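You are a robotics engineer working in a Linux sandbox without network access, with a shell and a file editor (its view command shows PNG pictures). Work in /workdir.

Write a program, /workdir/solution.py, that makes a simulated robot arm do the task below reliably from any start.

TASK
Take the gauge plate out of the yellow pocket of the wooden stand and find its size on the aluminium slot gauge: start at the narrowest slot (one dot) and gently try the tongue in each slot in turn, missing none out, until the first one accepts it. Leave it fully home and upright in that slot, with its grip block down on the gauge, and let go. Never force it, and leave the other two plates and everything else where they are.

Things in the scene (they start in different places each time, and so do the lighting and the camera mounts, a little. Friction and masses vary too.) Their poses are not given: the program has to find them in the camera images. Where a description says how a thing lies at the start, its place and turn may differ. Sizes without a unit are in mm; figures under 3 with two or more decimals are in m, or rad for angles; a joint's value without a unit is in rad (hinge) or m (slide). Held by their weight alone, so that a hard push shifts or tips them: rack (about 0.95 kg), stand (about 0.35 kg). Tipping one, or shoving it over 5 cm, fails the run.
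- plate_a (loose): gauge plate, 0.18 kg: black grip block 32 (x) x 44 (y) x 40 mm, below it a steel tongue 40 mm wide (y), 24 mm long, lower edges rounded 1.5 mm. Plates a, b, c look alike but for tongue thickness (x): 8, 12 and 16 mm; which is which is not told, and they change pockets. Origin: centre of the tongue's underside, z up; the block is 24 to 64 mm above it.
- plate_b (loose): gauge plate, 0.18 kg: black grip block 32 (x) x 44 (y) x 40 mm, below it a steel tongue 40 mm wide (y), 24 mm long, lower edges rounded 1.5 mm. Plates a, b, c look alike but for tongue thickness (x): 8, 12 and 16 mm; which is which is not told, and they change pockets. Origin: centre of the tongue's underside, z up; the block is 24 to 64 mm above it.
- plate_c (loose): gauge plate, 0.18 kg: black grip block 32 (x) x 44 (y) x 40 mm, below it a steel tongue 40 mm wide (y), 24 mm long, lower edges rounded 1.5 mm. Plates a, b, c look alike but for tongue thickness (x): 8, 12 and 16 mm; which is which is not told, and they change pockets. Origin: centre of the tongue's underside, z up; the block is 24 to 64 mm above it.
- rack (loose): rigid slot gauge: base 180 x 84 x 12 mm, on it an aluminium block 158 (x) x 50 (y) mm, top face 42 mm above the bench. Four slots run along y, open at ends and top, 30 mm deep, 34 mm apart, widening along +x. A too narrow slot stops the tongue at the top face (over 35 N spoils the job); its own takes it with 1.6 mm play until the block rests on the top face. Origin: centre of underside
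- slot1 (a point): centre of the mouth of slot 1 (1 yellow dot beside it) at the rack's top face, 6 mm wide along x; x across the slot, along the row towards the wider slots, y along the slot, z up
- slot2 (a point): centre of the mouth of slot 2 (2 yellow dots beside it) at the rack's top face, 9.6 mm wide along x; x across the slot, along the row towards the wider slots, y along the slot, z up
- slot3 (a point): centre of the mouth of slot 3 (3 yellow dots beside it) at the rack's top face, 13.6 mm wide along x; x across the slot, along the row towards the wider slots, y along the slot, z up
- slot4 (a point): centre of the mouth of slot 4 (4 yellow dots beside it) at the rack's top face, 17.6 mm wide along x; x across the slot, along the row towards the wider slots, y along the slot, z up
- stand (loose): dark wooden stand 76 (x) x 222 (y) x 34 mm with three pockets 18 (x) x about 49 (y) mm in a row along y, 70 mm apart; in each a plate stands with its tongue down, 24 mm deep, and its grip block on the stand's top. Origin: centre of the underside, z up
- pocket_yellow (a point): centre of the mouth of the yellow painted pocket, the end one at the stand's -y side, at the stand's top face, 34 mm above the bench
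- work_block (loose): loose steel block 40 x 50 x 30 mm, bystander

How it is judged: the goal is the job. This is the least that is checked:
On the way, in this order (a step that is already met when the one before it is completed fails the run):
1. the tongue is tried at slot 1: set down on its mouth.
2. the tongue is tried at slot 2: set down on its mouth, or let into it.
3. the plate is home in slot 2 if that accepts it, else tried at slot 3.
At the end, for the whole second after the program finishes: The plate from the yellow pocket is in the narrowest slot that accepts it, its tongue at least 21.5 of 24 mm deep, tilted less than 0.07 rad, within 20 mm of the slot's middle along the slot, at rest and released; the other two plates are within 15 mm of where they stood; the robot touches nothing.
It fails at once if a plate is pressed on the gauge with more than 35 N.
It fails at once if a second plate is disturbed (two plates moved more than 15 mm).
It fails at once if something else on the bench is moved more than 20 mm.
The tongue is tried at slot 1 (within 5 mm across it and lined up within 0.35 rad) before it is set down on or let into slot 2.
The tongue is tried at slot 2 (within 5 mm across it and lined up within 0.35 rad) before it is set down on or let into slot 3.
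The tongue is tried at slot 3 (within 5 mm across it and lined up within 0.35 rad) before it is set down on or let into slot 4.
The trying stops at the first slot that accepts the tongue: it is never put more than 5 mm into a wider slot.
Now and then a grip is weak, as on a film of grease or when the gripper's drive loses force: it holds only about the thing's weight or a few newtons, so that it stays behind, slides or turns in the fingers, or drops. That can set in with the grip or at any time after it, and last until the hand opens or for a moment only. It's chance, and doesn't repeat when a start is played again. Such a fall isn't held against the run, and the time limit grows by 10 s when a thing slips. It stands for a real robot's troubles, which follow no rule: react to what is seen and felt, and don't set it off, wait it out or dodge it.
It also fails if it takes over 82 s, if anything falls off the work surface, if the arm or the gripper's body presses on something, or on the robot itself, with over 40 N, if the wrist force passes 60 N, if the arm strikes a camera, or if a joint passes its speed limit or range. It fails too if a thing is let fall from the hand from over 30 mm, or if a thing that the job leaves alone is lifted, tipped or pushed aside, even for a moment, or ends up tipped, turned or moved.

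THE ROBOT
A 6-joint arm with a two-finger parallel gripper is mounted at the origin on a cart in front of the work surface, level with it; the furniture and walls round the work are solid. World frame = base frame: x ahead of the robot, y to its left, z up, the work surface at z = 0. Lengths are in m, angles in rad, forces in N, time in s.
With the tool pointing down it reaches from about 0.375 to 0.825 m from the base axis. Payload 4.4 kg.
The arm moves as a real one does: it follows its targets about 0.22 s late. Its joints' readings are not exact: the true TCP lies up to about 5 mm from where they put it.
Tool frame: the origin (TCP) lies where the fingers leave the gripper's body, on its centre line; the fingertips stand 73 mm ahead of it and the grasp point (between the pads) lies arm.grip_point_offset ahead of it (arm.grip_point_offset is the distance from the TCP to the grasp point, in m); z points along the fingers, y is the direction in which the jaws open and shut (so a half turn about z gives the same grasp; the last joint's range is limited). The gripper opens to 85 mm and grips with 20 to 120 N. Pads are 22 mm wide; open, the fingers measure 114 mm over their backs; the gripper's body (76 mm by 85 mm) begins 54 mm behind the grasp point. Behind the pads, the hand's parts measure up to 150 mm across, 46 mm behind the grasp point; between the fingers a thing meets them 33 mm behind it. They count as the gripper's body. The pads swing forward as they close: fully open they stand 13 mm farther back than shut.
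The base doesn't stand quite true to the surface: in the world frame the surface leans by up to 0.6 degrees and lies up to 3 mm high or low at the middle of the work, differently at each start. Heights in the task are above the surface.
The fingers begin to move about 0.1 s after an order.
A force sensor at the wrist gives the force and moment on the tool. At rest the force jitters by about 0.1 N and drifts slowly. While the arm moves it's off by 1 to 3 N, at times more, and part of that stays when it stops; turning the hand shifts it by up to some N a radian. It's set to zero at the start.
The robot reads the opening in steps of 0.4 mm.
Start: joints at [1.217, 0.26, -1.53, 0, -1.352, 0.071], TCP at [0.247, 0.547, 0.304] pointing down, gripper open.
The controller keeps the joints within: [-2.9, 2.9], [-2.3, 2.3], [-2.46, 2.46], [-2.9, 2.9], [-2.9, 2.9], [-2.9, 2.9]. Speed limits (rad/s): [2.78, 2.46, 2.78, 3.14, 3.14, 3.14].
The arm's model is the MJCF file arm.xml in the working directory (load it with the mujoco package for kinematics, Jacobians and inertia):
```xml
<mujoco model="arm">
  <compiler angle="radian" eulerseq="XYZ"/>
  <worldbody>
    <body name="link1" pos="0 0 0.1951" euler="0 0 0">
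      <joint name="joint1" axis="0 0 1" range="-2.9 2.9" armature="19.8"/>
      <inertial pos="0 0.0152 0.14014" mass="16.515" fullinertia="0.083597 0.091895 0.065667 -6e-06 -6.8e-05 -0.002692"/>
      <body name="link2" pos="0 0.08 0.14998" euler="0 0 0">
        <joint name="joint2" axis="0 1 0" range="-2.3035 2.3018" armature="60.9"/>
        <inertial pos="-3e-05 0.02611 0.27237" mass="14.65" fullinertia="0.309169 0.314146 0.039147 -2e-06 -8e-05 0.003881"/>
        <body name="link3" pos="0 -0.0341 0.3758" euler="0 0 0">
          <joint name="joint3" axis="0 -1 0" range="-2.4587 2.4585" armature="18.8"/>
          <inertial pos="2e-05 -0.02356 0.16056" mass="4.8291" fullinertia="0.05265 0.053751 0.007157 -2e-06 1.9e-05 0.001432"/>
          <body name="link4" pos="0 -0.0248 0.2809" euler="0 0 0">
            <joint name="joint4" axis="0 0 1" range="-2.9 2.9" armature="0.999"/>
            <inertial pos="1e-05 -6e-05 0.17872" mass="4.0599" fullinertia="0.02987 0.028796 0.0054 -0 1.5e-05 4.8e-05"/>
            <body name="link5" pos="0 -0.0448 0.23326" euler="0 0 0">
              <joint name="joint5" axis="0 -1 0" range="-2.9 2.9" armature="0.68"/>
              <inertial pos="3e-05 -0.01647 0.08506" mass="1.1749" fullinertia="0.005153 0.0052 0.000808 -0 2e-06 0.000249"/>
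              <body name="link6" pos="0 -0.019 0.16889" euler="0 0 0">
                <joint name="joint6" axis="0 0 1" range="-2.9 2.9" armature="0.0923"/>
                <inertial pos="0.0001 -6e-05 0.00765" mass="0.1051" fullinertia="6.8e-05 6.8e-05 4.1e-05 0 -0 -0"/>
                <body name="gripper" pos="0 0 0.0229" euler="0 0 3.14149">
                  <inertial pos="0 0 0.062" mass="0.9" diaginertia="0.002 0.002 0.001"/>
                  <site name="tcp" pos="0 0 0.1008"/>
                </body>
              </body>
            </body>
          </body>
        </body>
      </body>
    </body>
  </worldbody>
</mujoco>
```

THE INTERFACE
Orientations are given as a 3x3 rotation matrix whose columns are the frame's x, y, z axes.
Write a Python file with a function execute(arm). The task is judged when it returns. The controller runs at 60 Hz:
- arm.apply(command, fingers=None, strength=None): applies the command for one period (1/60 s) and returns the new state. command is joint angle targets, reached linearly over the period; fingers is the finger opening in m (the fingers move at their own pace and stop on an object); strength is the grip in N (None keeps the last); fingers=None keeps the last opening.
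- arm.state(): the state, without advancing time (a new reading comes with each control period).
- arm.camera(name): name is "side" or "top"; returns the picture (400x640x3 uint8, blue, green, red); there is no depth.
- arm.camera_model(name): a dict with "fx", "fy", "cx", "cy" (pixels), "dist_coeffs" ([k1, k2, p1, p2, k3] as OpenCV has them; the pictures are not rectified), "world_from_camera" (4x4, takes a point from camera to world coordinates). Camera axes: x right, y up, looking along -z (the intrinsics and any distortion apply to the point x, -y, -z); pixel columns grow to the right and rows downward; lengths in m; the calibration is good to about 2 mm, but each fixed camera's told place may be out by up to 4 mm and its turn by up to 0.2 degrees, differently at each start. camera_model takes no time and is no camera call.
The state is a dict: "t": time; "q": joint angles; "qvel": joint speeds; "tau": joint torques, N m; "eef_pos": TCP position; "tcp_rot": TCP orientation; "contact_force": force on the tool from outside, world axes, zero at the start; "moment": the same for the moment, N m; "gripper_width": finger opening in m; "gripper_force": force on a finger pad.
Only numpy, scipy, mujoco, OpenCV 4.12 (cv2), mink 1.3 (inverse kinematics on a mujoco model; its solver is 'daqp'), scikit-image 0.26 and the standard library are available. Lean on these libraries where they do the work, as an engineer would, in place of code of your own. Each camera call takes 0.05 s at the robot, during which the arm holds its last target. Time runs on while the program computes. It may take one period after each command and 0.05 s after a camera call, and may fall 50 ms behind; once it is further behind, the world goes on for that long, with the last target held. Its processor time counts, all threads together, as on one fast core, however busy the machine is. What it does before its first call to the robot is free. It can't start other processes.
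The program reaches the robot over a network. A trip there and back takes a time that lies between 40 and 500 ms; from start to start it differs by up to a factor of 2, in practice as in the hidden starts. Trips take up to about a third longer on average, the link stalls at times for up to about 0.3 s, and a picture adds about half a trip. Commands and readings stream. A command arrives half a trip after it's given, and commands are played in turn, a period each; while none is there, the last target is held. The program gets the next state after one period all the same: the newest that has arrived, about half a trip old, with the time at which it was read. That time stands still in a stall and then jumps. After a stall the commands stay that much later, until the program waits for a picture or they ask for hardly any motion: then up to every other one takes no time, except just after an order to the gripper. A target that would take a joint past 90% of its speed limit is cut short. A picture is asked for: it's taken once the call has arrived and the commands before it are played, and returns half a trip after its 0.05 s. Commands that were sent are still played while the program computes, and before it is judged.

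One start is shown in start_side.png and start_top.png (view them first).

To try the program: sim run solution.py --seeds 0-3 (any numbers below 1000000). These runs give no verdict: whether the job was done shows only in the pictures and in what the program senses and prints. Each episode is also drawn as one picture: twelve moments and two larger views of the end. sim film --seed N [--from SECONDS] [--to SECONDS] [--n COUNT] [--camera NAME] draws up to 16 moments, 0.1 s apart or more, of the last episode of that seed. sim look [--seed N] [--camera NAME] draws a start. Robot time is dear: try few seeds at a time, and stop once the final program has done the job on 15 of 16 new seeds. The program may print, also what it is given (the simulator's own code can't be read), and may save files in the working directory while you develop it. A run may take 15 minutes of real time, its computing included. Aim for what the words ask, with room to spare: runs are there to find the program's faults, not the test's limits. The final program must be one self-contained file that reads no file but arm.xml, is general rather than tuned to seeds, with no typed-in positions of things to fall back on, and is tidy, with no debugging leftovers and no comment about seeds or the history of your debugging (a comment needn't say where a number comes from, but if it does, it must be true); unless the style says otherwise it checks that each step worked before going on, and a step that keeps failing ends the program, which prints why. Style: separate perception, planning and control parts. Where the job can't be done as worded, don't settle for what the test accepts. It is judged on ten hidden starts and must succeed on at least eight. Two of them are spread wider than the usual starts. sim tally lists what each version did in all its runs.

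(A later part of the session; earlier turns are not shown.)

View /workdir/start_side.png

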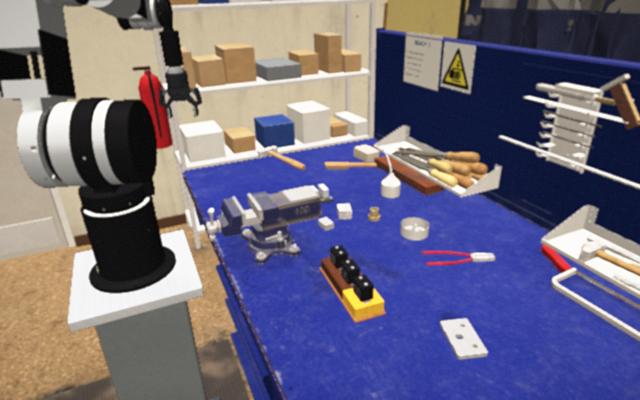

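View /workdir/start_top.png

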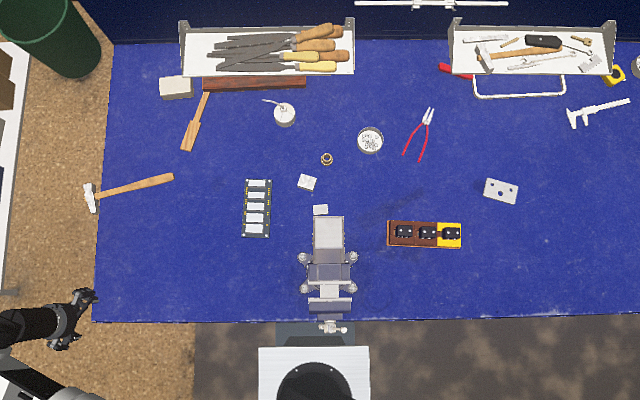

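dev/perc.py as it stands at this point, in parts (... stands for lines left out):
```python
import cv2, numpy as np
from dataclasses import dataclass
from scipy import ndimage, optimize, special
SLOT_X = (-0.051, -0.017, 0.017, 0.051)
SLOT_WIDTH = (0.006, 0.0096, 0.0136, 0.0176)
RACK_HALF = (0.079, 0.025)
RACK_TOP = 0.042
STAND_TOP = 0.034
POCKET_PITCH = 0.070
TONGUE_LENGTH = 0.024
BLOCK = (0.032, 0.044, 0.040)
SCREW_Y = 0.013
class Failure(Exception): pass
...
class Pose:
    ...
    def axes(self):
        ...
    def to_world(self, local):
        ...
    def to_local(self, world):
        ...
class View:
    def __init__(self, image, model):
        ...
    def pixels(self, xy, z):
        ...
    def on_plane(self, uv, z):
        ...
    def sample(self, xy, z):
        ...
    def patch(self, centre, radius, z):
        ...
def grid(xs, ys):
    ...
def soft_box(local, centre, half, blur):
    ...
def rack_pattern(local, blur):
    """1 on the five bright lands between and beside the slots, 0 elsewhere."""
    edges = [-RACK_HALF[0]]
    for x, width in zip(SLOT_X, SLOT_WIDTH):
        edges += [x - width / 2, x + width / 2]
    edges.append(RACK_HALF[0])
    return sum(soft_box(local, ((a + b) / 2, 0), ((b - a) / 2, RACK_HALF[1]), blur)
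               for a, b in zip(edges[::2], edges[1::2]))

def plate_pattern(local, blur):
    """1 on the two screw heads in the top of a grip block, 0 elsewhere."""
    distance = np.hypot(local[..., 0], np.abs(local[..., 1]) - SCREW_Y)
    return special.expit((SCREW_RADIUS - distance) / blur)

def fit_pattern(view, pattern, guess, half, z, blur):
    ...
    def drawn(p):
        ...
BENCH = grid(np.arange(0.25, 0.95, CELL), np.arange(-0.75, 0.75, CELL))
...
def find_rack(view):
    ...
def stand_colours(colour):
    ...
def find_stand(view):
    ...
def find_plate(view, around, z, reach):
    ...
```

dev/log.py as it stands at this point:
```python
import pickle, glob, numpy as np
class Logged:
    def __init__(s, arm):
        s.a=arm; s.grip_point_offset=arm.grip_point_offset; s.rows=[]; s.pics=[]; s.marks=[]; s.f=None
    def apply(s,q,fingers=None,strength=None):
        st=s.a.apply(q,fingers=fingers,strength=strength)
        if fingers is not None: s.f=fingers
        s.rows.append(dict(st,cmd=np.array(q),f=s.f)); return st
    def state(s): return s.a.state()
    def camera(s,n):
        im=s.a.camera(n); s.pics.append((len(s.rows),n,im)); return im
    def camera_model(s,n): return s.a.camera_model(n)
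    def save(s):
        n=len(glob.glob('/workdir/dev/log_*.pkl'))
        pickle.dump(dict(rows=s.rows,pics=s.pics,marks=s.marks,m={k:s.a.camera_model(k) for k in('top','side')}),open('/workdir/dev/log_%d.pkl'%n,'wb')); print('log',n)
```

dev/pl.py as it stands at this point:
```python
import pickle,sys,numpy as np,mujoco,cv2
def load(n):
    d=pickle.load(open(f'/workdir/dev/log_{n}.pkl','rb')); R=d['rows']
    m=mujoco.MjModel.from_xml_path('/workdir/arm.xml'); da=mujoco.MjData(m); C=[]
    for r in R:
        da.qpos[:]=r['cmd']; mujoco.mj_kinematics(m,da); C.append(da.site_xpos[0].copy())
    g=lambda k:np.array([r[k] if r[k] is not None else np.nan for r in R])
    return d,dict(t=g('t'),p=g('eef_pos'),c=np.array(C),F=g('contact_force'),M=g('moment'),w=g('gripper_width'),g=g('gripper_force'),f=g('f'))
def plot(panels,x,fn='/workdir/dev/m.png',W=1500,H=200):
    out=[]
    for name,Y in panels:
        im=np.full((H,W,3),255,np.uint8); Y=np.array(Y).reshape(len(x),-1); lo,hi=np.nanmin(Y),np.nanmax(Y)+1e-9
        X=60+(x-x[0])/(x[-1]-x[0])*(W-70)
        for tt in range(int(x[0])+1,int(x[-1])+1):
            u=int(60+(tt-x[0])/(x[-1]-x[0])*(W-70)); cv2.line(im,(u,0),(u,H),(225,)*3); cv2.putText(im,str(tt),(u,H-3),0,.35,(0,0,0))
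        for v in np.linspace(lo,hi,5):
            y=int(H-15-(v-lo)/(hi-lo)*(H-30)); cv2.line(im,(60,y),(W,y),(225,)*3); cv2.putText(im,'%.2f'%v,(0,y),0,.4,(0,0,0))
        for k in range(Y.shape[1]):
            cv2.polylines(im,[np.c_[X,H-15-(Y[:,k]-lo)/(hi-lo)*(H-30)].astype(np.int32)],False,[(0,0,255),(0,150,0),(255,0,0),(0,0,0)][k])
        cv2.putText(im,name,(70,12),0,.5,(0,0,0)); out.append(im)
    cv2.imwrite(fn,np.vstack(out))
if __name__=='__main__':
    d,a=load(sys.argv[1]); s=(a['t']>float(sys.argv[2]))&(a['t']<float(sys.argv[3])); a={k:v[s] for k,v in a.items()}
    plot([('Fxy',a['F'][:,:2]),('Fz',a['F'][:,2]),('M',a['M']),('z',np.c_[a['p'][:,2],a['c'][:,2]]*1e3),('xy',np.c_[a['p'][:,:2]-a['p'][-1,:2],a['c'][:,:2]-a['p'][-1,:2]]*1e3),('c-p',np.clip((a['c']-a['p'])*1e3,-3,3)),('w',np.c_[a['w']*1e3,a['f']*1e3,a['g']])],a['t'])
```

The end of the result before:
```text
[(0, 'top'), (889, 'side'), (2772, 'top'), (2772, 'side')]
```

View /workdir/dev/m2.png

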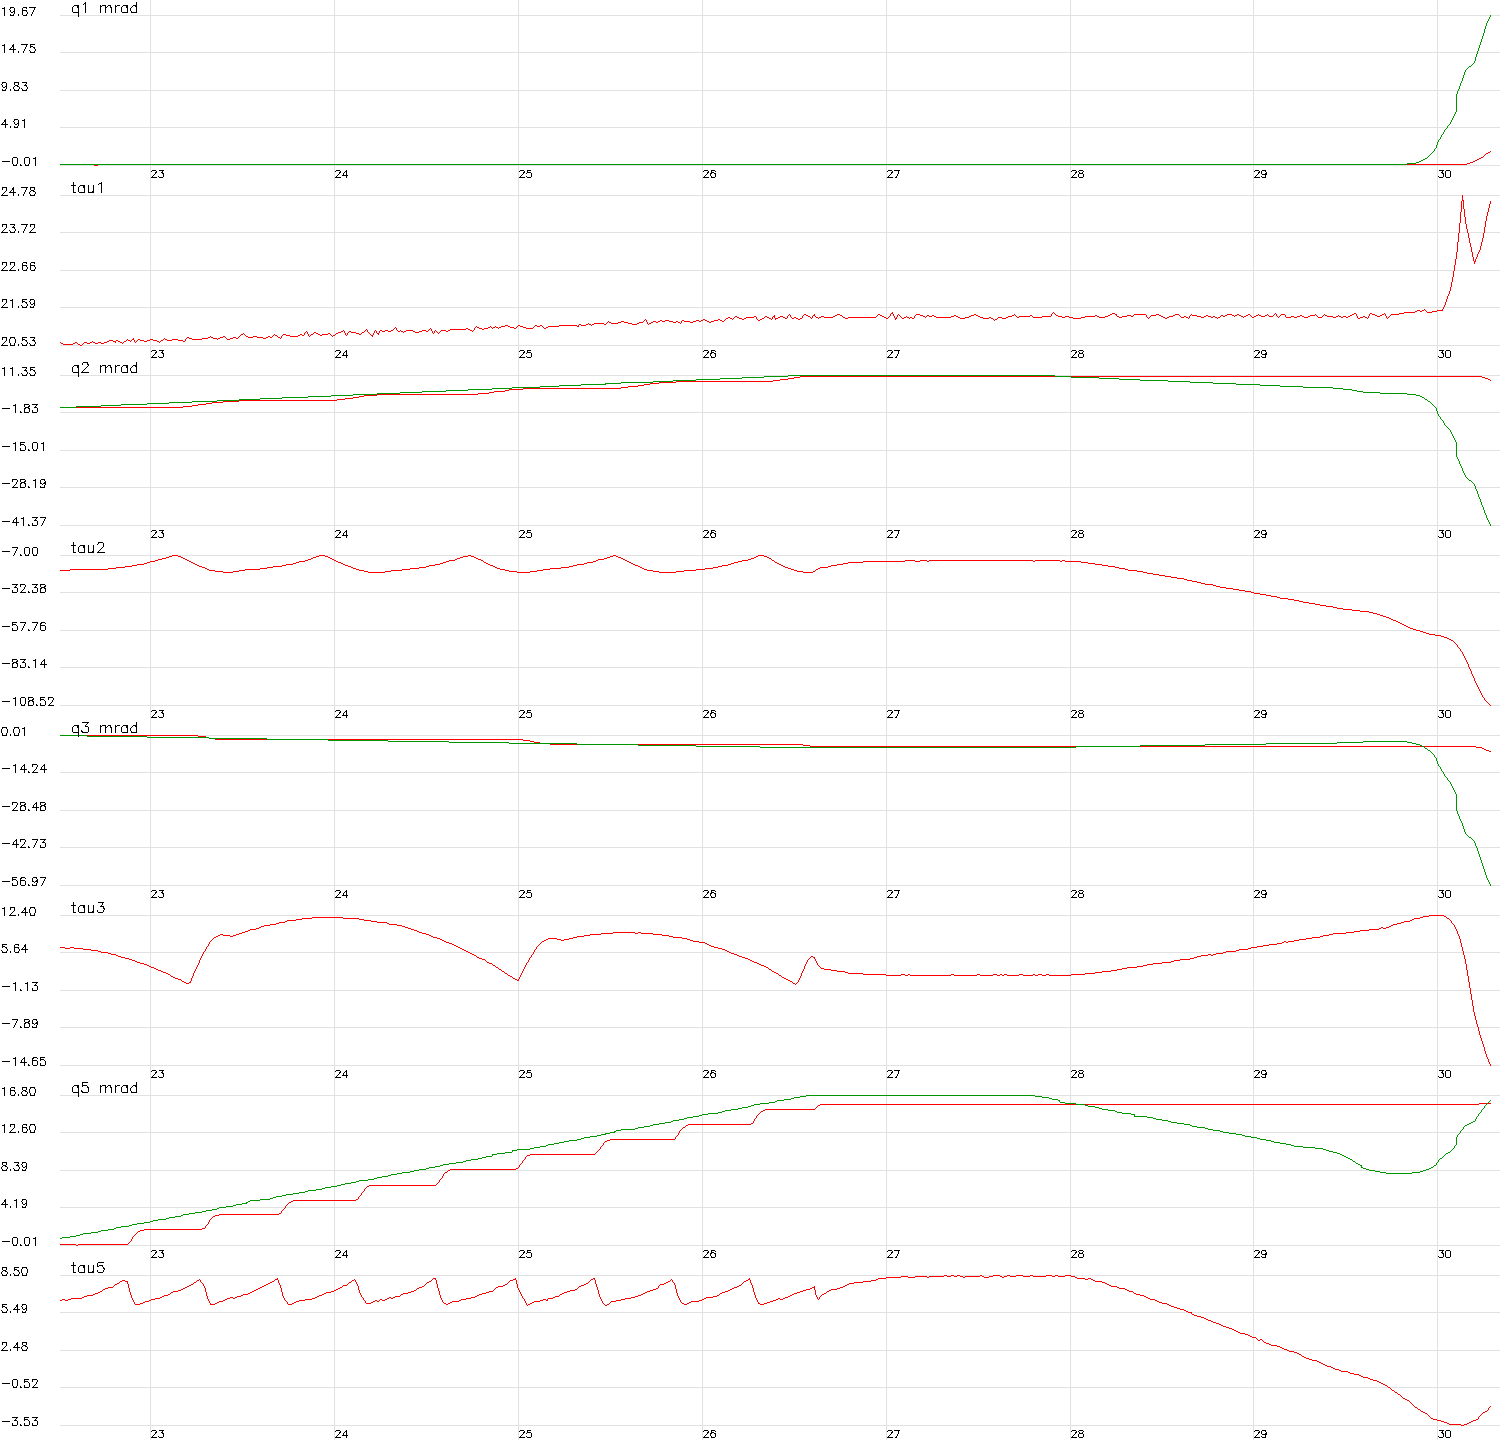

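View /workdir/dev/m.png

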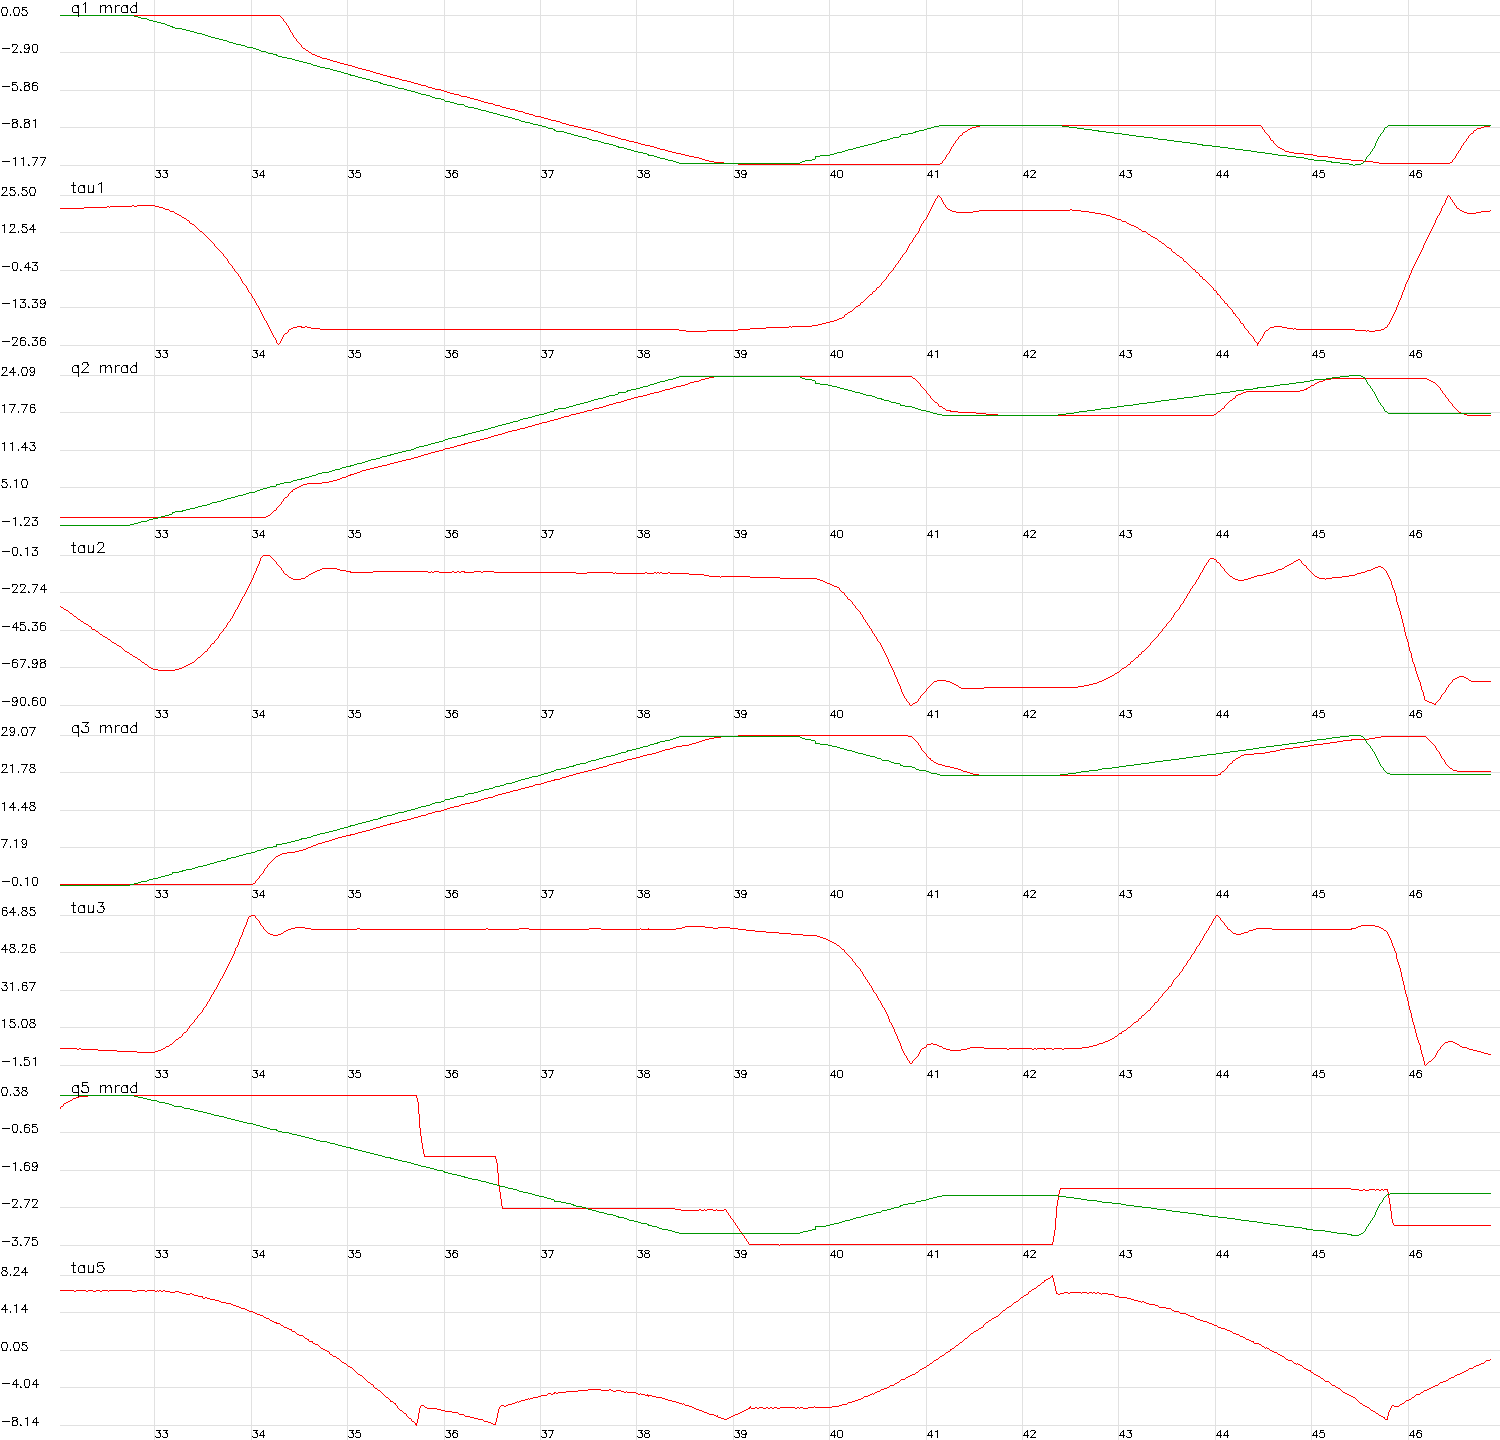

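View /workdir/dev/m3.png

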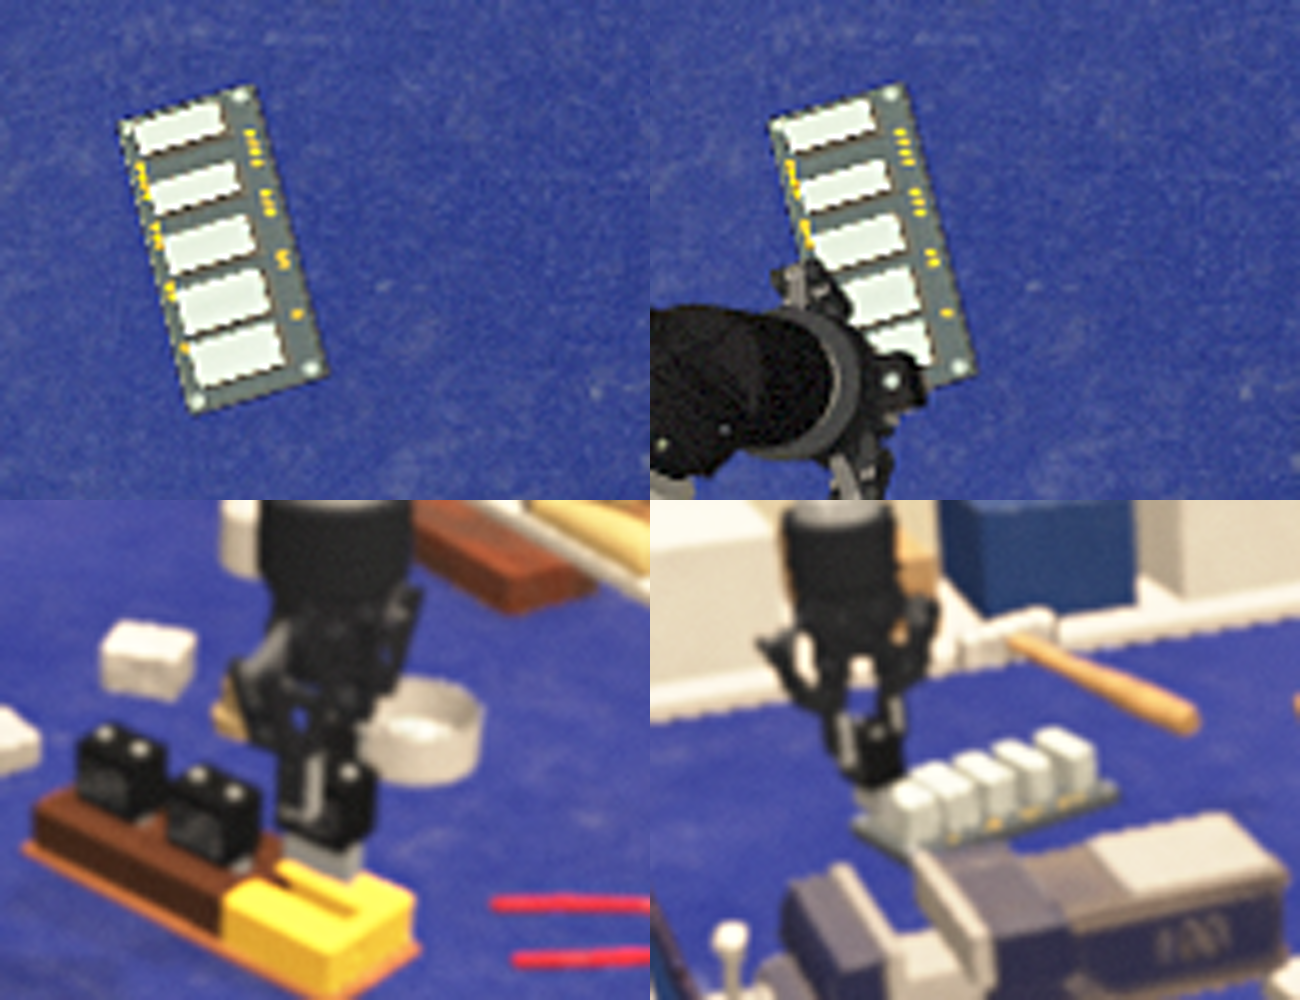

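```bash
cd /workdir; python - <<'E'
import mujoco,mink,numpy as np
m=mujoco.MjModel.from_xml_path('arm.xml'); c=mink.Configuration(m); t=mink.FrameTask('tcp','site',1.,1.)
def ik(p,yaw=0):
    c.update(np.array([0.,.26,-1.53,0,-1.35,-1.5])); co,n=np.cos(yaw),np.sin(yaw)
    t.set_target(mink.SE3.from_rotation_and_translation(mink.SO3.from_matrix(np.array([[-n,co,0],[co,n,0],[0,0,-1.]])),np.array(p)))
    for _ in range(40): c.integrate_inplace(mink.solve_ik(c,[t],1.,'daqp',1e-4),1.)
    return c.q.copy(),np.linalg.norm(t.compute_error(c))
for r in (.3,.35,.4,.5,.6,.7,.8):
  for z in (.1,.15,.3):
    q,e=ik([r,0,z]); print(r,z,q.round(2),round(e,4),((ik([r,0,z-.001])[0]-q)*1e3).round(2))
E
python - <<'E'
import sys; sys.path.insert(0,'/workdir/dev')
from pl import *
d,a=load(0); R=d['rows']; g=lambda k:np.array([r[k] for r in R]); q,c,tau,t=g('q'),g('cmd'),g('tau'),g('t')
s=(t>26.45)&(t<26.7); print(np.c_[t,a['p'][:,2]*1e3,a['F'],a['g']][s].round(3))
for j,(t0,t1) in {0:(32.5,34.2),1:(42.3,43.8),2:(32.5,33.9),4:(32.5,35.6)}.items():
  best=[]
  for lag in range(8,30):
    e=np.roll(c[:,j],lag)-q[:,j]; s=(t>t0)&(t<t1); A=np.c_[e[s],np.cumsum(e[s])/60,np.ones(s.sum())]
    x,r,*_=np.linalg.lstsq(A,tau[s,j],rcond=None); best.append((r[0],lag,x.round(0)))
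  print(j,min(best,key=lambda b:b[0]))
E
```

```text
0.3 0.1 [ 0.13 -0.23 -2.46  0.   -0.92 -1.44] 0.0233 [-0.08  3.27  0.    0.03  3.22 -0.1 ]
0.3 0.15 [ 0.14 -0.39 -2.46  0.   -1.07 -1.43] 0.0121 [-0.15  3.06  0.    0.03  2.98 -0.17]
0.3 0.3 [ 0.14 -0.6  -2.3  -0.   -1.45 -1.43] 0.0 [-0.    0.43 -1.71  0.    2.14  0.  ]
0.35 0.1 [ 0.12 -0.14 -2.39 -0.   -0.89 -1.45] 0.0 [-0.    2.47 -0.36  0.    2.83 -0.  ]
0.35 0.15 [ 0.12 -0.25 -2.36 -0.   -1.03 -1.45] 0.0 [ 0.    1.97 -0.72 -0.    2.69  0.  ]
0.35 0.3 [ 0.12 -0.43 -2.19  0.   -1.39 -1.45] 0.0 [-0.    0.6  -1.57  0.    2.16 -0.  ]
0.4 0.1 [ 0.11  0.01 -2.26 -0.   -0.88 -1.46] 0.0 [ 0.    2.2  -0.31 -0.    2.52  0.  ]
0.4 0.15 [ 0.11 -0.1  -2.23 -0.   -1.   -1.46] 0.0 [ 0.    1.82 -0.64 -0.    2.46  0.  ]
0.4 0.3 [ 0.11 -0.28 -2.07 -0.   -1.35 -1.46] 0.0 [-0.    0.67 -1.46  0.    2.13 -0.  ]
0.5 0.1 [ 0.09  0.25 -1.98 -0.   -0.91 -1.49] 0.0 [ 0.    1.79 -0.27 -0.    2.06  0.  ]
0.5 0.15 [ 0.09  0.17 -1.96 -0.   -1.01 -1.49] 0.0 [ 0.    1.53 -0.54 -0.    2.08  0.  ]
0.5 0.3 [ 0.09  0.   -1.82 -0.   -1.32 -1.49] 0.0 [-0.    0.69 -1.32  0.    2.01 -0.  ]
0.6 0.1 [ 0.07  0.47 -1.69 -0.   -0.98 -1.5 ] 0.0 [ 0.    1.5  -0.24 -0.    1.74  0.  ]
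0.6 0.15 [ 0.07  0.4  -1.67 -0.   -1.07 -1.5 ] 0.0 [ 0.    1.29 -0.5  -0.    1.8   0.  ]
0.6 0.3 [ 0.07  0.26 -1.53 -0.   -1.34 -1.5 ] 0.0 [ 0.    0.6  -1.28 -0.    1.88  0.  ]
0.7 0.1 [ 0.06  0.7  -1.35 -0.   -1.09 -1.51] 0.0 [ 0.    1.27 -0.25 -0.    1.52  0.  ]
0.7 0.15 [ 0.06  0.65 -1.33 -0.   -1.17 -1.51] 0.0 [ 0.    1.08 -0.52 -0.    1.6   0.  ]
0.7 0.3 [ 0.06  0.53 -1.19 -0.   -1.42 -1.51] 0.0 [-0.    0.43 -1.38  0.    1.81  0.  ]
0.8 0.1 [ 0.05  0.98 -0.92 -0.   -1.25 -1.52] 0.0 [ 0.    1.06 -0.31 -0.    1.37  0.  ]
0.8 0.15 [ 0.05  0.93 -0.89 -0.   -1.32 -1.52] 0.0 [ 0.    0.85 -0.64 -0.    1.49  0.  ]
0.8 0.3 [ 0.05  0.86 -0.71 -0.   -1.58 -1.52] 0.0 [-0.   -0.01 -1.97  0.    1.95 -0.  ]
[[ 26.458 154.701   0.327   0.393  -1.535  39.461]
 [ 26.475 154.613   0.304   0.533  -1.656  39.462]
 [ 26.492 154.524   0.276   0.359  -1.725  39.462]
 [ 26.508 154.444   0.185   0.437  -1.682  39.461]
 [ 26.525 154.362   0.402   0.473  -1.465  39.46 ]
 [ 26.542 154.249   0.276   0.412  -1.579  39.461]
 [ 26.558 154.116   0.173   0.286  -1.782  39.461]
 [ 26.575 153.977   0.212   0.542  -0.365  39.532]
 [ 26.592 153.879   0.417   1.764   5.273  40.253]
 [ 26.608 153.814   0.74    2.609  10.996  40.924]
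 [ 26.617 153.794   0.257   2.448  13.589  41.129]
 [ 26.633 153.769  -1.967   1.456  16.18   41.625]
 [ 26.65  153.766  -2.067   0.614  16.322  41.663]
 [ 26.675 153.766  -1.989   0.557  16.221  41.654]
 [ 26.692 153.763  -2.095   0.571  16.315  41.654]]
0 (np.float64(5.703397520747674), 15, array([4.3490e+03, 2.1736e+04, 2.1000e+01]))
1 (np.float64(10.059339628690616), 10, array([  -43., 34619.,   -80.]))
2 (np.float64(14.116090970687189), 15, array([3.1560e+03, 1.8971e+04, 5.0000e+00]))
4 (np.float64(0.6887095682353124), 14, array([ 627., 5668.,    7.]))
```

```bash
cd /workdir; cat > solution.py <<'E'
"""Size the plate from the yellow pocket on the slot gauge and leave it in its slot.

The top camera places things to some millimetres, the slots allow less than one. So the arm
feels for the gauge's narrow end, first with its fingers and then with the tongue, and sets
the tongue down on one slot after another at distances measured from that end.
"""
from collections import deque
from dataclasses import dataclass

import cv2
import mink
import mujoco
import numpy as np
from scipy import ndimage, optimize, special

# Dimensions in m. A "rack" is the slot gauge.
SLOT_X = (-0.051, -0.017, 0.017, 0.051)
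SLOT_WIDTH = (0.006, 0.0096, 0.0136, 0.0176)
SLOT_PLAY = 0.0016
RACK_HALF = (0.079, 0.025)
RACK_TOP = 0.042
STAND_TOP = 0.034
STAND_HALF_WIDTH = 0.038
POCKET_PITCH = 0.070
TONGUE_LENGTH = 0.024
TONGUE_THICKNESSES = (0.008, 0.012, 0.016)
BLOCK_THICKNESS = 0.032
BLOCK_HEIGHT = 0.040
SCREW_Y = 0.013
SCREW_RADIUS = 0.0035
FINGERTIP = 0.073
PAD_HALF_WIDTH = 0.011


class Failure(Exception):
    """The job cannot go on."""


class PlateLost(Exception):
    """The plate is no longer between the fingers."""


@dataclass
class Pose:
    """A place and a turn on the bench."""
    xy: np.ndarray
    yaw: float

    @property
    def axes(self):
        c, s = np.cos(self.yaw), np.sin(self.yaw)
        return np.array([[c, -s], [s, c]])

    @property
    def ahead(self):
        """The x axis as a vector in space."""
        return np.append(self.axes[:, 0], 0.0)

    def to_world(self, local):
        return self.xy + np.asarray(local) @ self.axes.T

    def to_local(self, world):
        return (np.asarray(world) - self.xy) @ self.axes

    def point(self, x, z):
        """The point at x on the x axis and at height z."""
        return np.append(self.to_world((x, 0.0)), z)


# ---------------------------------------------------------------- perception

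def grid(xs, ys):
    return np.stack(np.meshgrid(xs, ys, indexing="ij"), -1)


CELL = 0.003
WORK_AREA = grid(np.arange(0.22, 0.95, CELL), np.arange(-0.75, 0.75, CELL))


class View:
    """A picture with its calibration; maps between pixels and level planes."""

    def __init__(self, image, model):
        self.image = image.astype(np.float32)
        self.K = np.array([[model["fx"], 0, model["cx"]], [0, model["fy"], model["cy"]], [0, 0, 1]])
        self.dist = np.asarray(model["dist_coeffs"], float)
        pose = np.asarray(model["world_from_camera"])
        self.rot = pose[:3, :3] * [1, -1, -1]
        self.origin = pose[:3, 3]

    def pixels(self, xy, z):
        points = np.column_stack([xy.reshape(-1, 2), np.full(xy.size // 2, z)])
        uv, _ = cv2.projectPoints((points - self.origin) @ self.rot, np.zeros(3), np.zeros(3),
                                  self.K, self.dist)
        return uv.reshape(xy.shape)

    def on_plane(self, uv, z):
        rays = cv2.undistortPoints(uv.reshape(-1, 1, 2).astype(float), self.K, self.dist).reshape(-1, 2)
        rays = np.column_stack([rays, np.ones(len(rays))]) @ self.rot.T
        return (self.origin[:2] + rays[:, :2] * (z - self.origin[2]) / rays[:, 2:]).reshape(uv.shape)

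    def sample(self, xy, z):
        """The colours seen at a grid of places at height z."""
        return cv2.remap(self.image, self.pixels(xy, z).astype(np.float32), None, cv2.INTER_LINEAR)

    def patch(self, centre, radius, z):
        """The pixels round a place at height z: where they lie on that plane, and their colours."""
        box = self.pixels(centre + grid((-radius, radius), (-radius, radius)), z).reshape(-1, 2)
        low = np.maximum(box.min(axis=0).astype(int), 0)
        high = np.minimum(box.max(axis=0).astype(int) + 2, self.image.shape[1::-1])
        uv = grid(np.arange(low[0], high[0]), np.arange(low[1], high[1])).reshape(-1, 2)
        return self.on_plane(uv, z), self.image[uv[:, 1], uv[:, 0]]


def soft_box(local, centre, half, blur):
    return special.expit((np.asarray(half) - np.abs(local - centre)) / blur).prod(axis=-1)


def rack_pattern(local, blur):
    """1 on the five bright lands between and beside the slots, 0 elsewhere."""
    walls = [x + side * width / 2 for x, width in zip(SLOT_X, SLOT_WIDTH) for side in (-1, 1)]
    edges = [-RACK_HALF[0], *walls, RACK_HALF[0]]
    return sum(soft_box(local, ((a + b) / 2, 0), ((b - a) / 2, RACK_HALF[1]), blur)
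               for a, b in zip(edges[::2], edges[1::2]))


def plate_pattern(local, blur):
    """1 on the two screw heads in the top of a grip block, 0 elsewhere."""
    distance = np.hypot(local[..., 0], np.abs(local[..., 1]) - SCREW_Y)
    return special.expit((SCREW_RADIUS - distance) / blur)


def search_pattern(view, pattern, places, z, size, yaws):
    """Coarse pose of a bright pattern, up to size from its centre, in a world-aligned grid of places."""
    cell = places[1, 0, 0] - places[0, 0, 0]
    n = round(size / cell)
    span = np.arange(-n, n + 1) * cell
    white = view.sample(places, z).min(axis=2)
    matches = []
    for yaw in yaws:
        template = pattern(Pose(np.zeros(2), yaw).to_local(grid(span, span)), cell / 2)
        match = cv2.matchTemplate(white, template.astype(np.float32), cv2.TM_CCOEFF_NORMED)
        _, score, _, (j, i) = cv2.minMaxLoc(match)
        matches.append((score, Pose(places[i + n, j + n], yaw)))
    return max(matches, key=lambda match: match[0])[1]


def fit_pattern(view, pattern, guess, half, z):
    """Fit a bright pattern to the pixels within a box round the guess; returns pose and correlation."""
    xy, colour = view.patch(guess.xy, np.hypot(*half), z)
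    near = np.all(np.abs(guess.to_local(xy)) < half, axis=1)
    xy, white = xy[near], colour[near].min(axis=1)

    def drawn(p):
        return pattern(Pose(p[:2], p[2]).to_local(xy), 0.0007)

    start = [*guess.xy, guess.yaw, white.min(), np.ptp(white)]
    p = optimize.least_squares(lambda p: p[3] + p[4] * drawn(p) - white, start,
                               x_scale=[1e-3, 1e-3, 1e-2, 10, 10], max_nfev=25).x
    return Pose(p[:2], p[2]), np.corrcoef(drawn(p), white)[0, 1]


def find_rack(view):
    """The gauge's pose, or None. The unequal slots tell which way round it lies."""
    guess = search_pattern(view, rack_pattern, WORK_AREA, RACK_TOP, 0.09, np.arange(0, np.pi, np.pi / 30))
    half = np.add(RACK_HALF, (0.009, 0.006))
    fits = [fit_pattern(view, rack_pattern, Pose(guess.xy, guess.yaw + turn), half, RACK_TOP)
            for turn in (0, np.pi)]
    pose, score = max(fits, key=lambda fit: fit[1])
    return pose if score > 0.8 else None


def find_pocket(view):
    """The yellow pocket's pose, or None: a yellow patch with the stand's wood along its y axis."""
    b, g, r = np.moveaxis(view.sample(WORK_AREA, STAND_TOP), -1, 0)
    yellow = (r > 130) & (g > 0.72 * r) & (b < 0.5 * g)
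    wood = (r > 50) & (g < 0.8 * r) & (g > 0.4 * r) & (b < 0.8 * r) & ~yellow
    labels, count = ndimage.label(ndimage.binary_closing(yellow, iterations=7) | yellow)
    best_area, best = 0.002, None
    for label in range(1, count + 1):
        paint = WORK_AREA[yellow & (labels == label)]
        if len(paint) * CELL ** 2 < 0.0012:
            continue
        centre = np.array(cv2.minAreaRect(paint.astype(np.float32))[0])
        near = WORK_AREA[wood & (np.linalg.norm(WORK_AREA - centre, axis=2) < 3 * POCKET_PITCH)]
        for yaw in np.arange(-np.pi, np.pi, 0.02):
            pose = Pose(centre, yaw)
            area = CELL ** 2 * soft_box(pose.to_local(near), (0, 1.5 * POCKET_PITCH),
                                        (STAND_HALF_WIDTH, POCKET_PITCH), 0.002).sum()
            if area > best_area:
                best_area, best = area, pose
    return best


def find_plate(view, expected, top):
    """The pose of an upright plate near the expected one with its top at that height, or None."""
    span = np.arange(-0.036, 0.036, 0.001)
    guess = search_pattern(view, plate_pattern, expected.xy + grid(span, span), top, 0.017,
                           expected.yaw + np.linspace(-0.3, 0.3, 7))
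    pose, score = fit_pattern(view, plate_pattern, guess, (0.010, 0.020), top)
    return pose if score > 0.8 else None


# ------------------------------------------------------------------ planning

UP = np.array([0.0, 0.0, 1.0])
TRAVEL_HEIGHT = 0.30      # of the TCP; a held plate then clears the vice
GRASP_DEPTH = 0.008       # of the grasp point below the block's top
WRIST_LIMIT = 2.8


def wrist_angle(xy, jaw_yaw):
    """Roughly the last joint's angle with the tool pointing down at xy."""
    return np.arctan2(xy[1], xy[0]) - jaw_yaw - np.pi / 2


def jaw_yaws(*poses):
    """Jaw directions along the poses' x axes, within the wrist's range and with little turning between."""
    options = [[()]]
    for pose in poses:
        yaws = [yaw for yaw in pose.yaw + np.pi * np.arange(-4, 3)
                if abs(wrist_angle(pose.xy, yaw)) < WRIST_LIMIT - 0.15]
        options.append([chosen + (yaw,) for chosen in options[-1] for yaw in yaws])
    return min(options[-1], key=lambda yaws: np.abs(np.diff(yaws)).sum()
               + 0.1 * abs(wrist_angle(poses[0].xy, yaws[0])))


def try_position(slot, thickness, felt_thickness):
    """Where along the gauge to hold the hand for a slot.

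    The tongue's leading face is what was felt, so a tongue that might be this slot's own is
    placed with that face half the play from the slot's wall. Any other is about centred.
    """
    own = SLOT_WIDTH[slot] - SLOT_PLAY
    assumed = np.clip(own, felt_thickness - 0.003, felt_thickness + 0.003)
    return SLOT_X[slot] + (assumed - felt_thickness) / 2


def ease(u):
    return u ** 3 * (10 - 15 * u + 6 * u * u)


def arc(start, goal, u):
    """The point a share u of the way from start to goal, going round the arm's base."""
    ends = np.array([[np.hypot(*p[:2]), np.arctan2(p[1], p[0]), p[2]] for p in (start, goal)])
    radius, angle, z = ends[0] + u * (ends[1] - ends[0])
    return np.array([radius * np.cos(angle), radius * np.sin(angle), z])


# ------------------------------------------------------------------- control

PERIOD = 1 / 60
GRIP_FORCE = 30.0
CREEP = 0.003             # speed at which contact is made
TOUCH_FORCE = 0.8         # the gauge slides at little more than this
FIRM_FORCE = 6.0          # the tongue is set down
BUMP_FORCE = 15.0         # ends a move that should touch nothing
FINGER_STIFFNESS = 4500.0


class Hand:
    """Cartesian control of the downward-pointing gripper, with its senses.

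    The joints stick for up to a second when they reverse and then catch up with a jerk, so
    contacts are made at the end of a steady run and the readings say when a move is over.
    """

    def __init__(self, arm):
        self.arm = arm
        self.ik = mink.Configuration(mujoco.MjModel.from_xml_path("arm.xml"))
        self.task = mink.FrameTask("tcp", "site", position_cost=1.0, orientation_cost=1.0)
        self.state = arm.state()
        self.ik.update(self.state["q"])
        self.target = self.position
        self.yaw = np.arctan2(self.state["tcp_rot"][1, 1], self.state["tcp_rot"][0, 1])
        self.shoulder = 0.0       # extra backward turn of the second joint
        self.opening = 0.085
        self.holding = False
        self.stale = 0            # periods since the last new reading
        self.readings = deque([self.state], maxlen=30)

    @property
    def position(self):
        return np.array(self.state["eef_pos"])

    @property
    def width(self):
        return self.state["gripper_width"]

    def sensed(self, key="contact_force", count=3):
        """The median of the latest readings."""
        return np.median([state[key] for state in list(self.readings)[-count:]], axis=0)

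    def step(self):
        """Send the present targets for one period."""
        c, s = np.cos(self.yaw), np.sin(self.yaw)
        rotation = mink.SO3.from_matrix(np.array([[-s, c, 0], [c, s, 0], [0, 0, -1.0]]))
        self.task.set_target(mink.SE3.from_rotation_and_translation(rotation, self.target))
        for _ in range(2):
            self.ik.integrate_inplace(mink.solve_ik(self.ik, [self.task], 1.0, "daqp", 1e-6), 1.0)
        q = self.ik.q.copy()
        q[1] -= self.shoulder
        state = self.arm.apply(q, fingers=self.opening, strength=GRIP_FORCE)
        self.stale = 0 if state["t"] > self.state["t"] else self.stale + 1
        self.state = state
        if not self.stale:
            self.readings.append(state)
        if self.holding and self.width < BLOCK_THICKNESS - 0.006:
            self.holding = False
            raise PlateLost

    def wait(self, seconds, until=lambda: False):
        """Hold the targets; returns whether the condition came true in time."""
        for _ in range(round(seconds / PERIOD)):
            self.step()
            if until():
                return True
        return False

    def settle(self, tolerance=0.0015):
        if not self.wait(4.0, lambda: np.linalg.norm(self.position - self.target) < tolerance):
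            raise Failure("the arm does not reach its target")

    def move(self, goal, seconds, yaw=None):
        """Move smoothly to the goal; the arm is still following when this returns."""
        start, start_yaw, shoulder = self.target, self.yaw, self.shoulder
        turn = 0.0 if yaw is None else yaw - start_yaw
        seconds = max(seconds, abs(turn) / 1.1, np.linalg.norm(goal - start) / 0.4)
        limit = np.linalg.norm(self.sensed()) + BUMP_FORCE
        for u in ease(np.linspace(0, 1, round(seconds / PERIOD) + 1)[1:]):
            self.target, self.yaw = arc(start, goal, u), start_yaw + u * turn
            self.shoulder = shoulder * (1 - u)
            self.step()
            if np.linalg.norm(self.sensed()) > limit:
                self.target = self.position
                self.wait(0.3)
                raise Failure("the hand bumped into something")

    def travel(self, goal, yaw):
        """Go up, across at a safe height and down to the goal."""
        if self.target[2] < TRAVEL_HEIGHT - 0.01:
            self.move(np.append(self.target[:2], TRAVEL_HEIGHT), 1.0)
        self.move(np.append(goal[:2], TRAVEL_HEIGHT), 1.0, yaw)
        self.move(goal, 1.3)

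    def creep(self, direction, distance, speed=lambda: CREEP):
        """Advance slowly, pausing while the link stalls; yields after every period."""
        start = self.target
        while (self.target - start) @ direction < distance:
            if self.stale < 3:
                self.target = self.target + direction * speed() * PERIOD
            self.step()
            yield

    def feel_sideways(self, direction, distance):
        """Touch a loose thing and back off; returns where the TCP is when it just touches, or None.

        The thing gives way until the arm has stopped, so the farthest point reached counts.
        """
        free = self.sensed(count=10)

        def push():
            return (free - self.sensed()) @ direction

        for _ in self.creep(direction, distance):
            if push() > TOUCH_FORCE:
                break
        else:
            return None
        first = self.position
        self.target = self.target - 0.008 * direction
        surfaces = []
        for _ in range(round(3.0 / PERIOD)):
            if push() > TOUCH_FORCE:
                surfaces.append(self.sensed("eef_pos") - direction * push() / FINGER_STIFFNESS)
            if (first - self.position) @ direction > 0.003:
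                return max(surfaces, key=lambda point: point @ direction)
            self.step()
        raise Failure("the arm does not back off")

    def lift_off(self):
        """Rise from a contact with the shoulder alone: the wrist would break free first and drag."""
        height = self.position[2]
        for _ in range(round(3.0 / PERIOD)):
            self.shoulder += PERIOD * (0.15 if self.shoulder < 0.022 else 0.005)
            self.step()
            if self.position[2] > height + 0.002:
                return
        raise Failure("the arm does not lift off")

    def grip(self):
        """Close on the block; returns whether it is between the fingers."""
        while self.opening > BLOCK_THICKNESS - 0.004:
            self.opening -= 0.02 * PERIOD
            self.step()
        self.opening = 0.0
        self.wait(0.6)
        self.holding = abs(self.width - BLOCK_THICKNESS) < 0.003
        return self.holding

    def release(self, opening):
        self.holding = False
        self.opening = opening
        if not self.wait(2.0, lambda: self.width > opening - 0.002):
            raise Failure("the fingers do not open")


# ------------------------------------------------------------------- the job

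class Job:
    def __init__(self, arm):
        self.arm = arm
        self.hand = Hand(arm)
        self.above_top = arm.grip_point_offset - GRASP_DEPTH

    def note(self, text):
        print(f"{self.hand.state['t']:5.1f} s  {text}")

    def look(self):
        return View(self.arm.camera("top"), self.arm.camera_model("top"))

    def survey(self):
        for _ in range(3):
            view = self.look()
            self.rack, self.pocket = find_rack(view), find_pocket(view)
            plate = self.pocket and find_plate(view, self.pocket, STAND_TOP + BLOCK_HEIGHT)
            if self.rack and plate:
                self.seen_rack = self.rack
                return Pose(plate.xy, (plate.yaw + self.pocket.yaw) / 2)
        raise Failure("cannot see the gauge and the plate in the yellow pocket")

    def locate_rack(self):
        """Correct the gauge's place along its length by touching its narrow end with the pads' edges."""
        hand, rack = self.hand, self.rack
        hand.opening = 0.012
        touching = -RACK_HALF[0] - PAD_HALF_WIDTH
        start = rack.point(touching - 0.016, RACK_TOP - 0.013 + FINGERTIP)
        hand.travel(start, *jaw_yaws(Pose(start[:2], rack.yaw + np.pi / 2)))
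        hand.settle()
        touch = hand.feel_sideways(rack.ahead, 0.034)
        if touch is None:
            raise Failure("the gauge is not where it was seen")
        error = rack.to_local(touch[:2])[0] - touching
        self.rack = Pose(rack.to_world((error, 0)), rack.yaw)
        self.note(f"gauge felt {error * 1e3:+.1f} mm from where it was seen")

    def pick(self, plate, top):
        hand = self.hand
        yaw, self.rack_yaw = jaw_yaws(plate, self.rack)
        grasp = plate.point(0, top + self.above_top)
        hand.opening = 0.062
        hand.travel(grasp - 0.002 * UP, yaw)
        hand.settle()
        hand.move(grasp, 0.2)
        empty = hand.sensed(count=10)
        if not hand.grip():
            raise Failure("grip")
        self.note(f"gripped {hand.sensed() - empty}")
        hand.move(grasp + 0.035 * UP, 1.5)
        hand.settle(0.003)
        self.note(f"lifted {hand.sensed(count=10) - empty}")
        self.top = grasp[2] - (top - BLOCK_HEIGHT - TONGUE_LENGTH) + RACK_TOP

    def feel_tongue(self):
        hand, rack = self.hand, self.rack
        start = rack.point(-RACK_HALF[0] - 0.014, self.top - 0.011)
        hand.travel(start, self.rack_yaw)
        hand.settle()
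        touch = hand.feel_sideways(rack.ahead, 0.016)
        if touch is None:
            raise Failure("no touch")
        self.thickness = 2 * (-RACK_HALF[0] - rack.to_local(touch[:2])[0])
        self.note(f"thickness {self.thickness * 1e3:.1f}")
        hand.move(np.append(hand.target[:2], self.top + 0.016), 0.7)
        hand.settle(0.004)

    def set_down(self, x, doubt):
        hand = self.hand
        hand.move(self.rack.point(x, self.top + doubt + 0.008), 0.8)
        free = hand.sensed(count=10)[2]

        def speed():
            height = hand.target[2] - self.top
            if height > doubt + 0.003:
                return CREEP + 4 * (height - doubt - 0.003)
            if -TONGUE_LENGTH + 0.003 < height < -doubt - 0.004:
                return 2 * CREEP
            return CREEP

        for _ in hand.creep(-UP, TONGUE_LENGTH + 2 * doubt + 0.014, speed):
            if hand.sensed(count=1)[2] - free > FIRM_FORCE:
                hand.target = np.append(hand.target[:2], hand.position[2])
                self.note(f"depth {(self.top - hand.position[2]) * 1e3:.1f} off {(self.rack.to_local(hand.position[:2])[0] - x) * 1e3:.2f}")
                return self.top - hand.position[2]
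        raise Failure("no contact")

    def run(self):
        hand = self.hand
        plate = self.survey()
        self.locate_rack()
        self.pick(plate, STAND_TOP + BLOCK_HEIGHT)
        self.feel_tongue()
        for slot in range(4):
            depth = self.set_down(try_position(slot, 0, self.thickness), 0.007 if slot == 0 else 0.0)
            if slot and depth > 0.02:
                break
            self.top -= depth
            hand.lift_off()
        hand.release(0.06)
        hand.move(hand.target + 0.1 * UP, 1.2)
        hand.settle(0.005)


def execute(arm):
    try:
        Job(arm).run()
    except Failure as failure:
        print("stopped:", failure)
E
cat > dev/run.py <<'E'
import pickle, glob, time, os, numpy as np
exec(open('/workdir/solution.py').read())
_execute=execute
class Logged:
    def __init__(s, arm):
        s.a=arm; s.grip_point_offset=arm.grip_point_offset; s.f=None
        n=1
        while True:
            try: s.o=open('/workdir/dev/log_%d.pkl'%n,'xb',buffering=0); break
            except FileExistsError: n+=1
        print('log',n)
    def apply(s,q,fingers=None,strength=None):
        st=s.a.apply(q,fingers=fingers,strength=strength)
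        s.o.write(pickle.dumps(dict(st,cmd=np.array(q),f=fingers))); return st
    def state(s): return s.a.state()
    def camera(s,n):
        im=s.a.camera(n); s.o.write(pickle.dumps((n,im,s.a.camera_model(n),s.a.state()))); return im
    def camera_model(s,n): return s.a.camera_model(n)
def execute(arm): _execute(Logged(arm))
E
python - <<'E'
s=open('/workdir/dev/pl.py').read()
s=s.replace("""d=pickle.load(open(f'/workdir/dev/log_{n}.pkl','rb')); R=d['rows']""","""f=open(f'/workdir/dev/log_{n}.pkl','rb'); d=dict(rows=[],pics=[]); R=d['rows']
    while True:
        try: o=pickle.load(f)
        except Exception: break
        (R if isinstance(o,dict) else d['pics']).append(o)""")
open('/workdir/dev/pl.py','w').write(s)
E
sim run dev/run.py --seeds 0-2
```

```text
seed 0: ran (45.81 s, 0.21 s of it while the program computed)
  peaks (forces smoothed over 0.04 s; joint_speed as a share of its limit): {'wrist_N': 14.18, 'joint_speed': 0.49}
  printed:
    log 3
      8.0 s  gauge felt -5.8 mm from where it was seen
     14.7 s  gripped [-0.02958099 -0.13000177 -1.63827897]
     16.2 s  lifted [ 0.20912799 -0.13306717 -1.53404482]
     25.0 s  thickness 7.7
     34.0 s  depth 7.8 off -0.18
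     42.5 s  depth 24.1 off -0.07
seed 1: ran (46.31 s, 0.17 s of it while the program computed)
  peaks (forces smoothed over 0.04 s; joint_speed as a share of its limit): {'wrist_N': 16.11, 'joint_speed': 0.47}
  printed:
    log 1
      8.8 s  gauge felt -0.9 mm from where it was seen
     15.7 s  gripped [-3.52639226  1.95565708 15.43544481]
     17.3 s  lifted [-0.02825765  0.0906796  -1.84038154]
     25.3 s  thickness 10.2
     30.8 s  depth -1.3 off -0.09
     34.4 s  depth 0.5 off 1.22
     43.0 s  depth 24.3 off -0.26
seed 2: ran (44.2 s, 0.33 s of it while the program computed)
  peaks (forces smoothed over 0.04 s; joint_speed as a share of its limit): {'wrist_N': 21.69, 'joint_speed': 0.45}
  printed:
    log 2
      7.9 s  gauge felt -5.3 mm from where it was seen
     14.9 s  gripped [-4.67643872  2.05772678 15.59909774]
     16.4 s  lifted [ 0.05257477  0.04966112 -2.03649714]
     23.7 s  thickness 11.5
     28.6 s  depth -3.6 off 0.14
     32.6 s  depth 0.3 off 1.15
     41.0 s  depth 24.0 off -0.26
seed 0 drawn, picture: /workdir/pics/film_6_0.png
seed 1 drawn, picture: /workdir/pics/film_6_1.png
seed 2 drawn, picture: /workdir/pics/film_6_2.png
3 run
```

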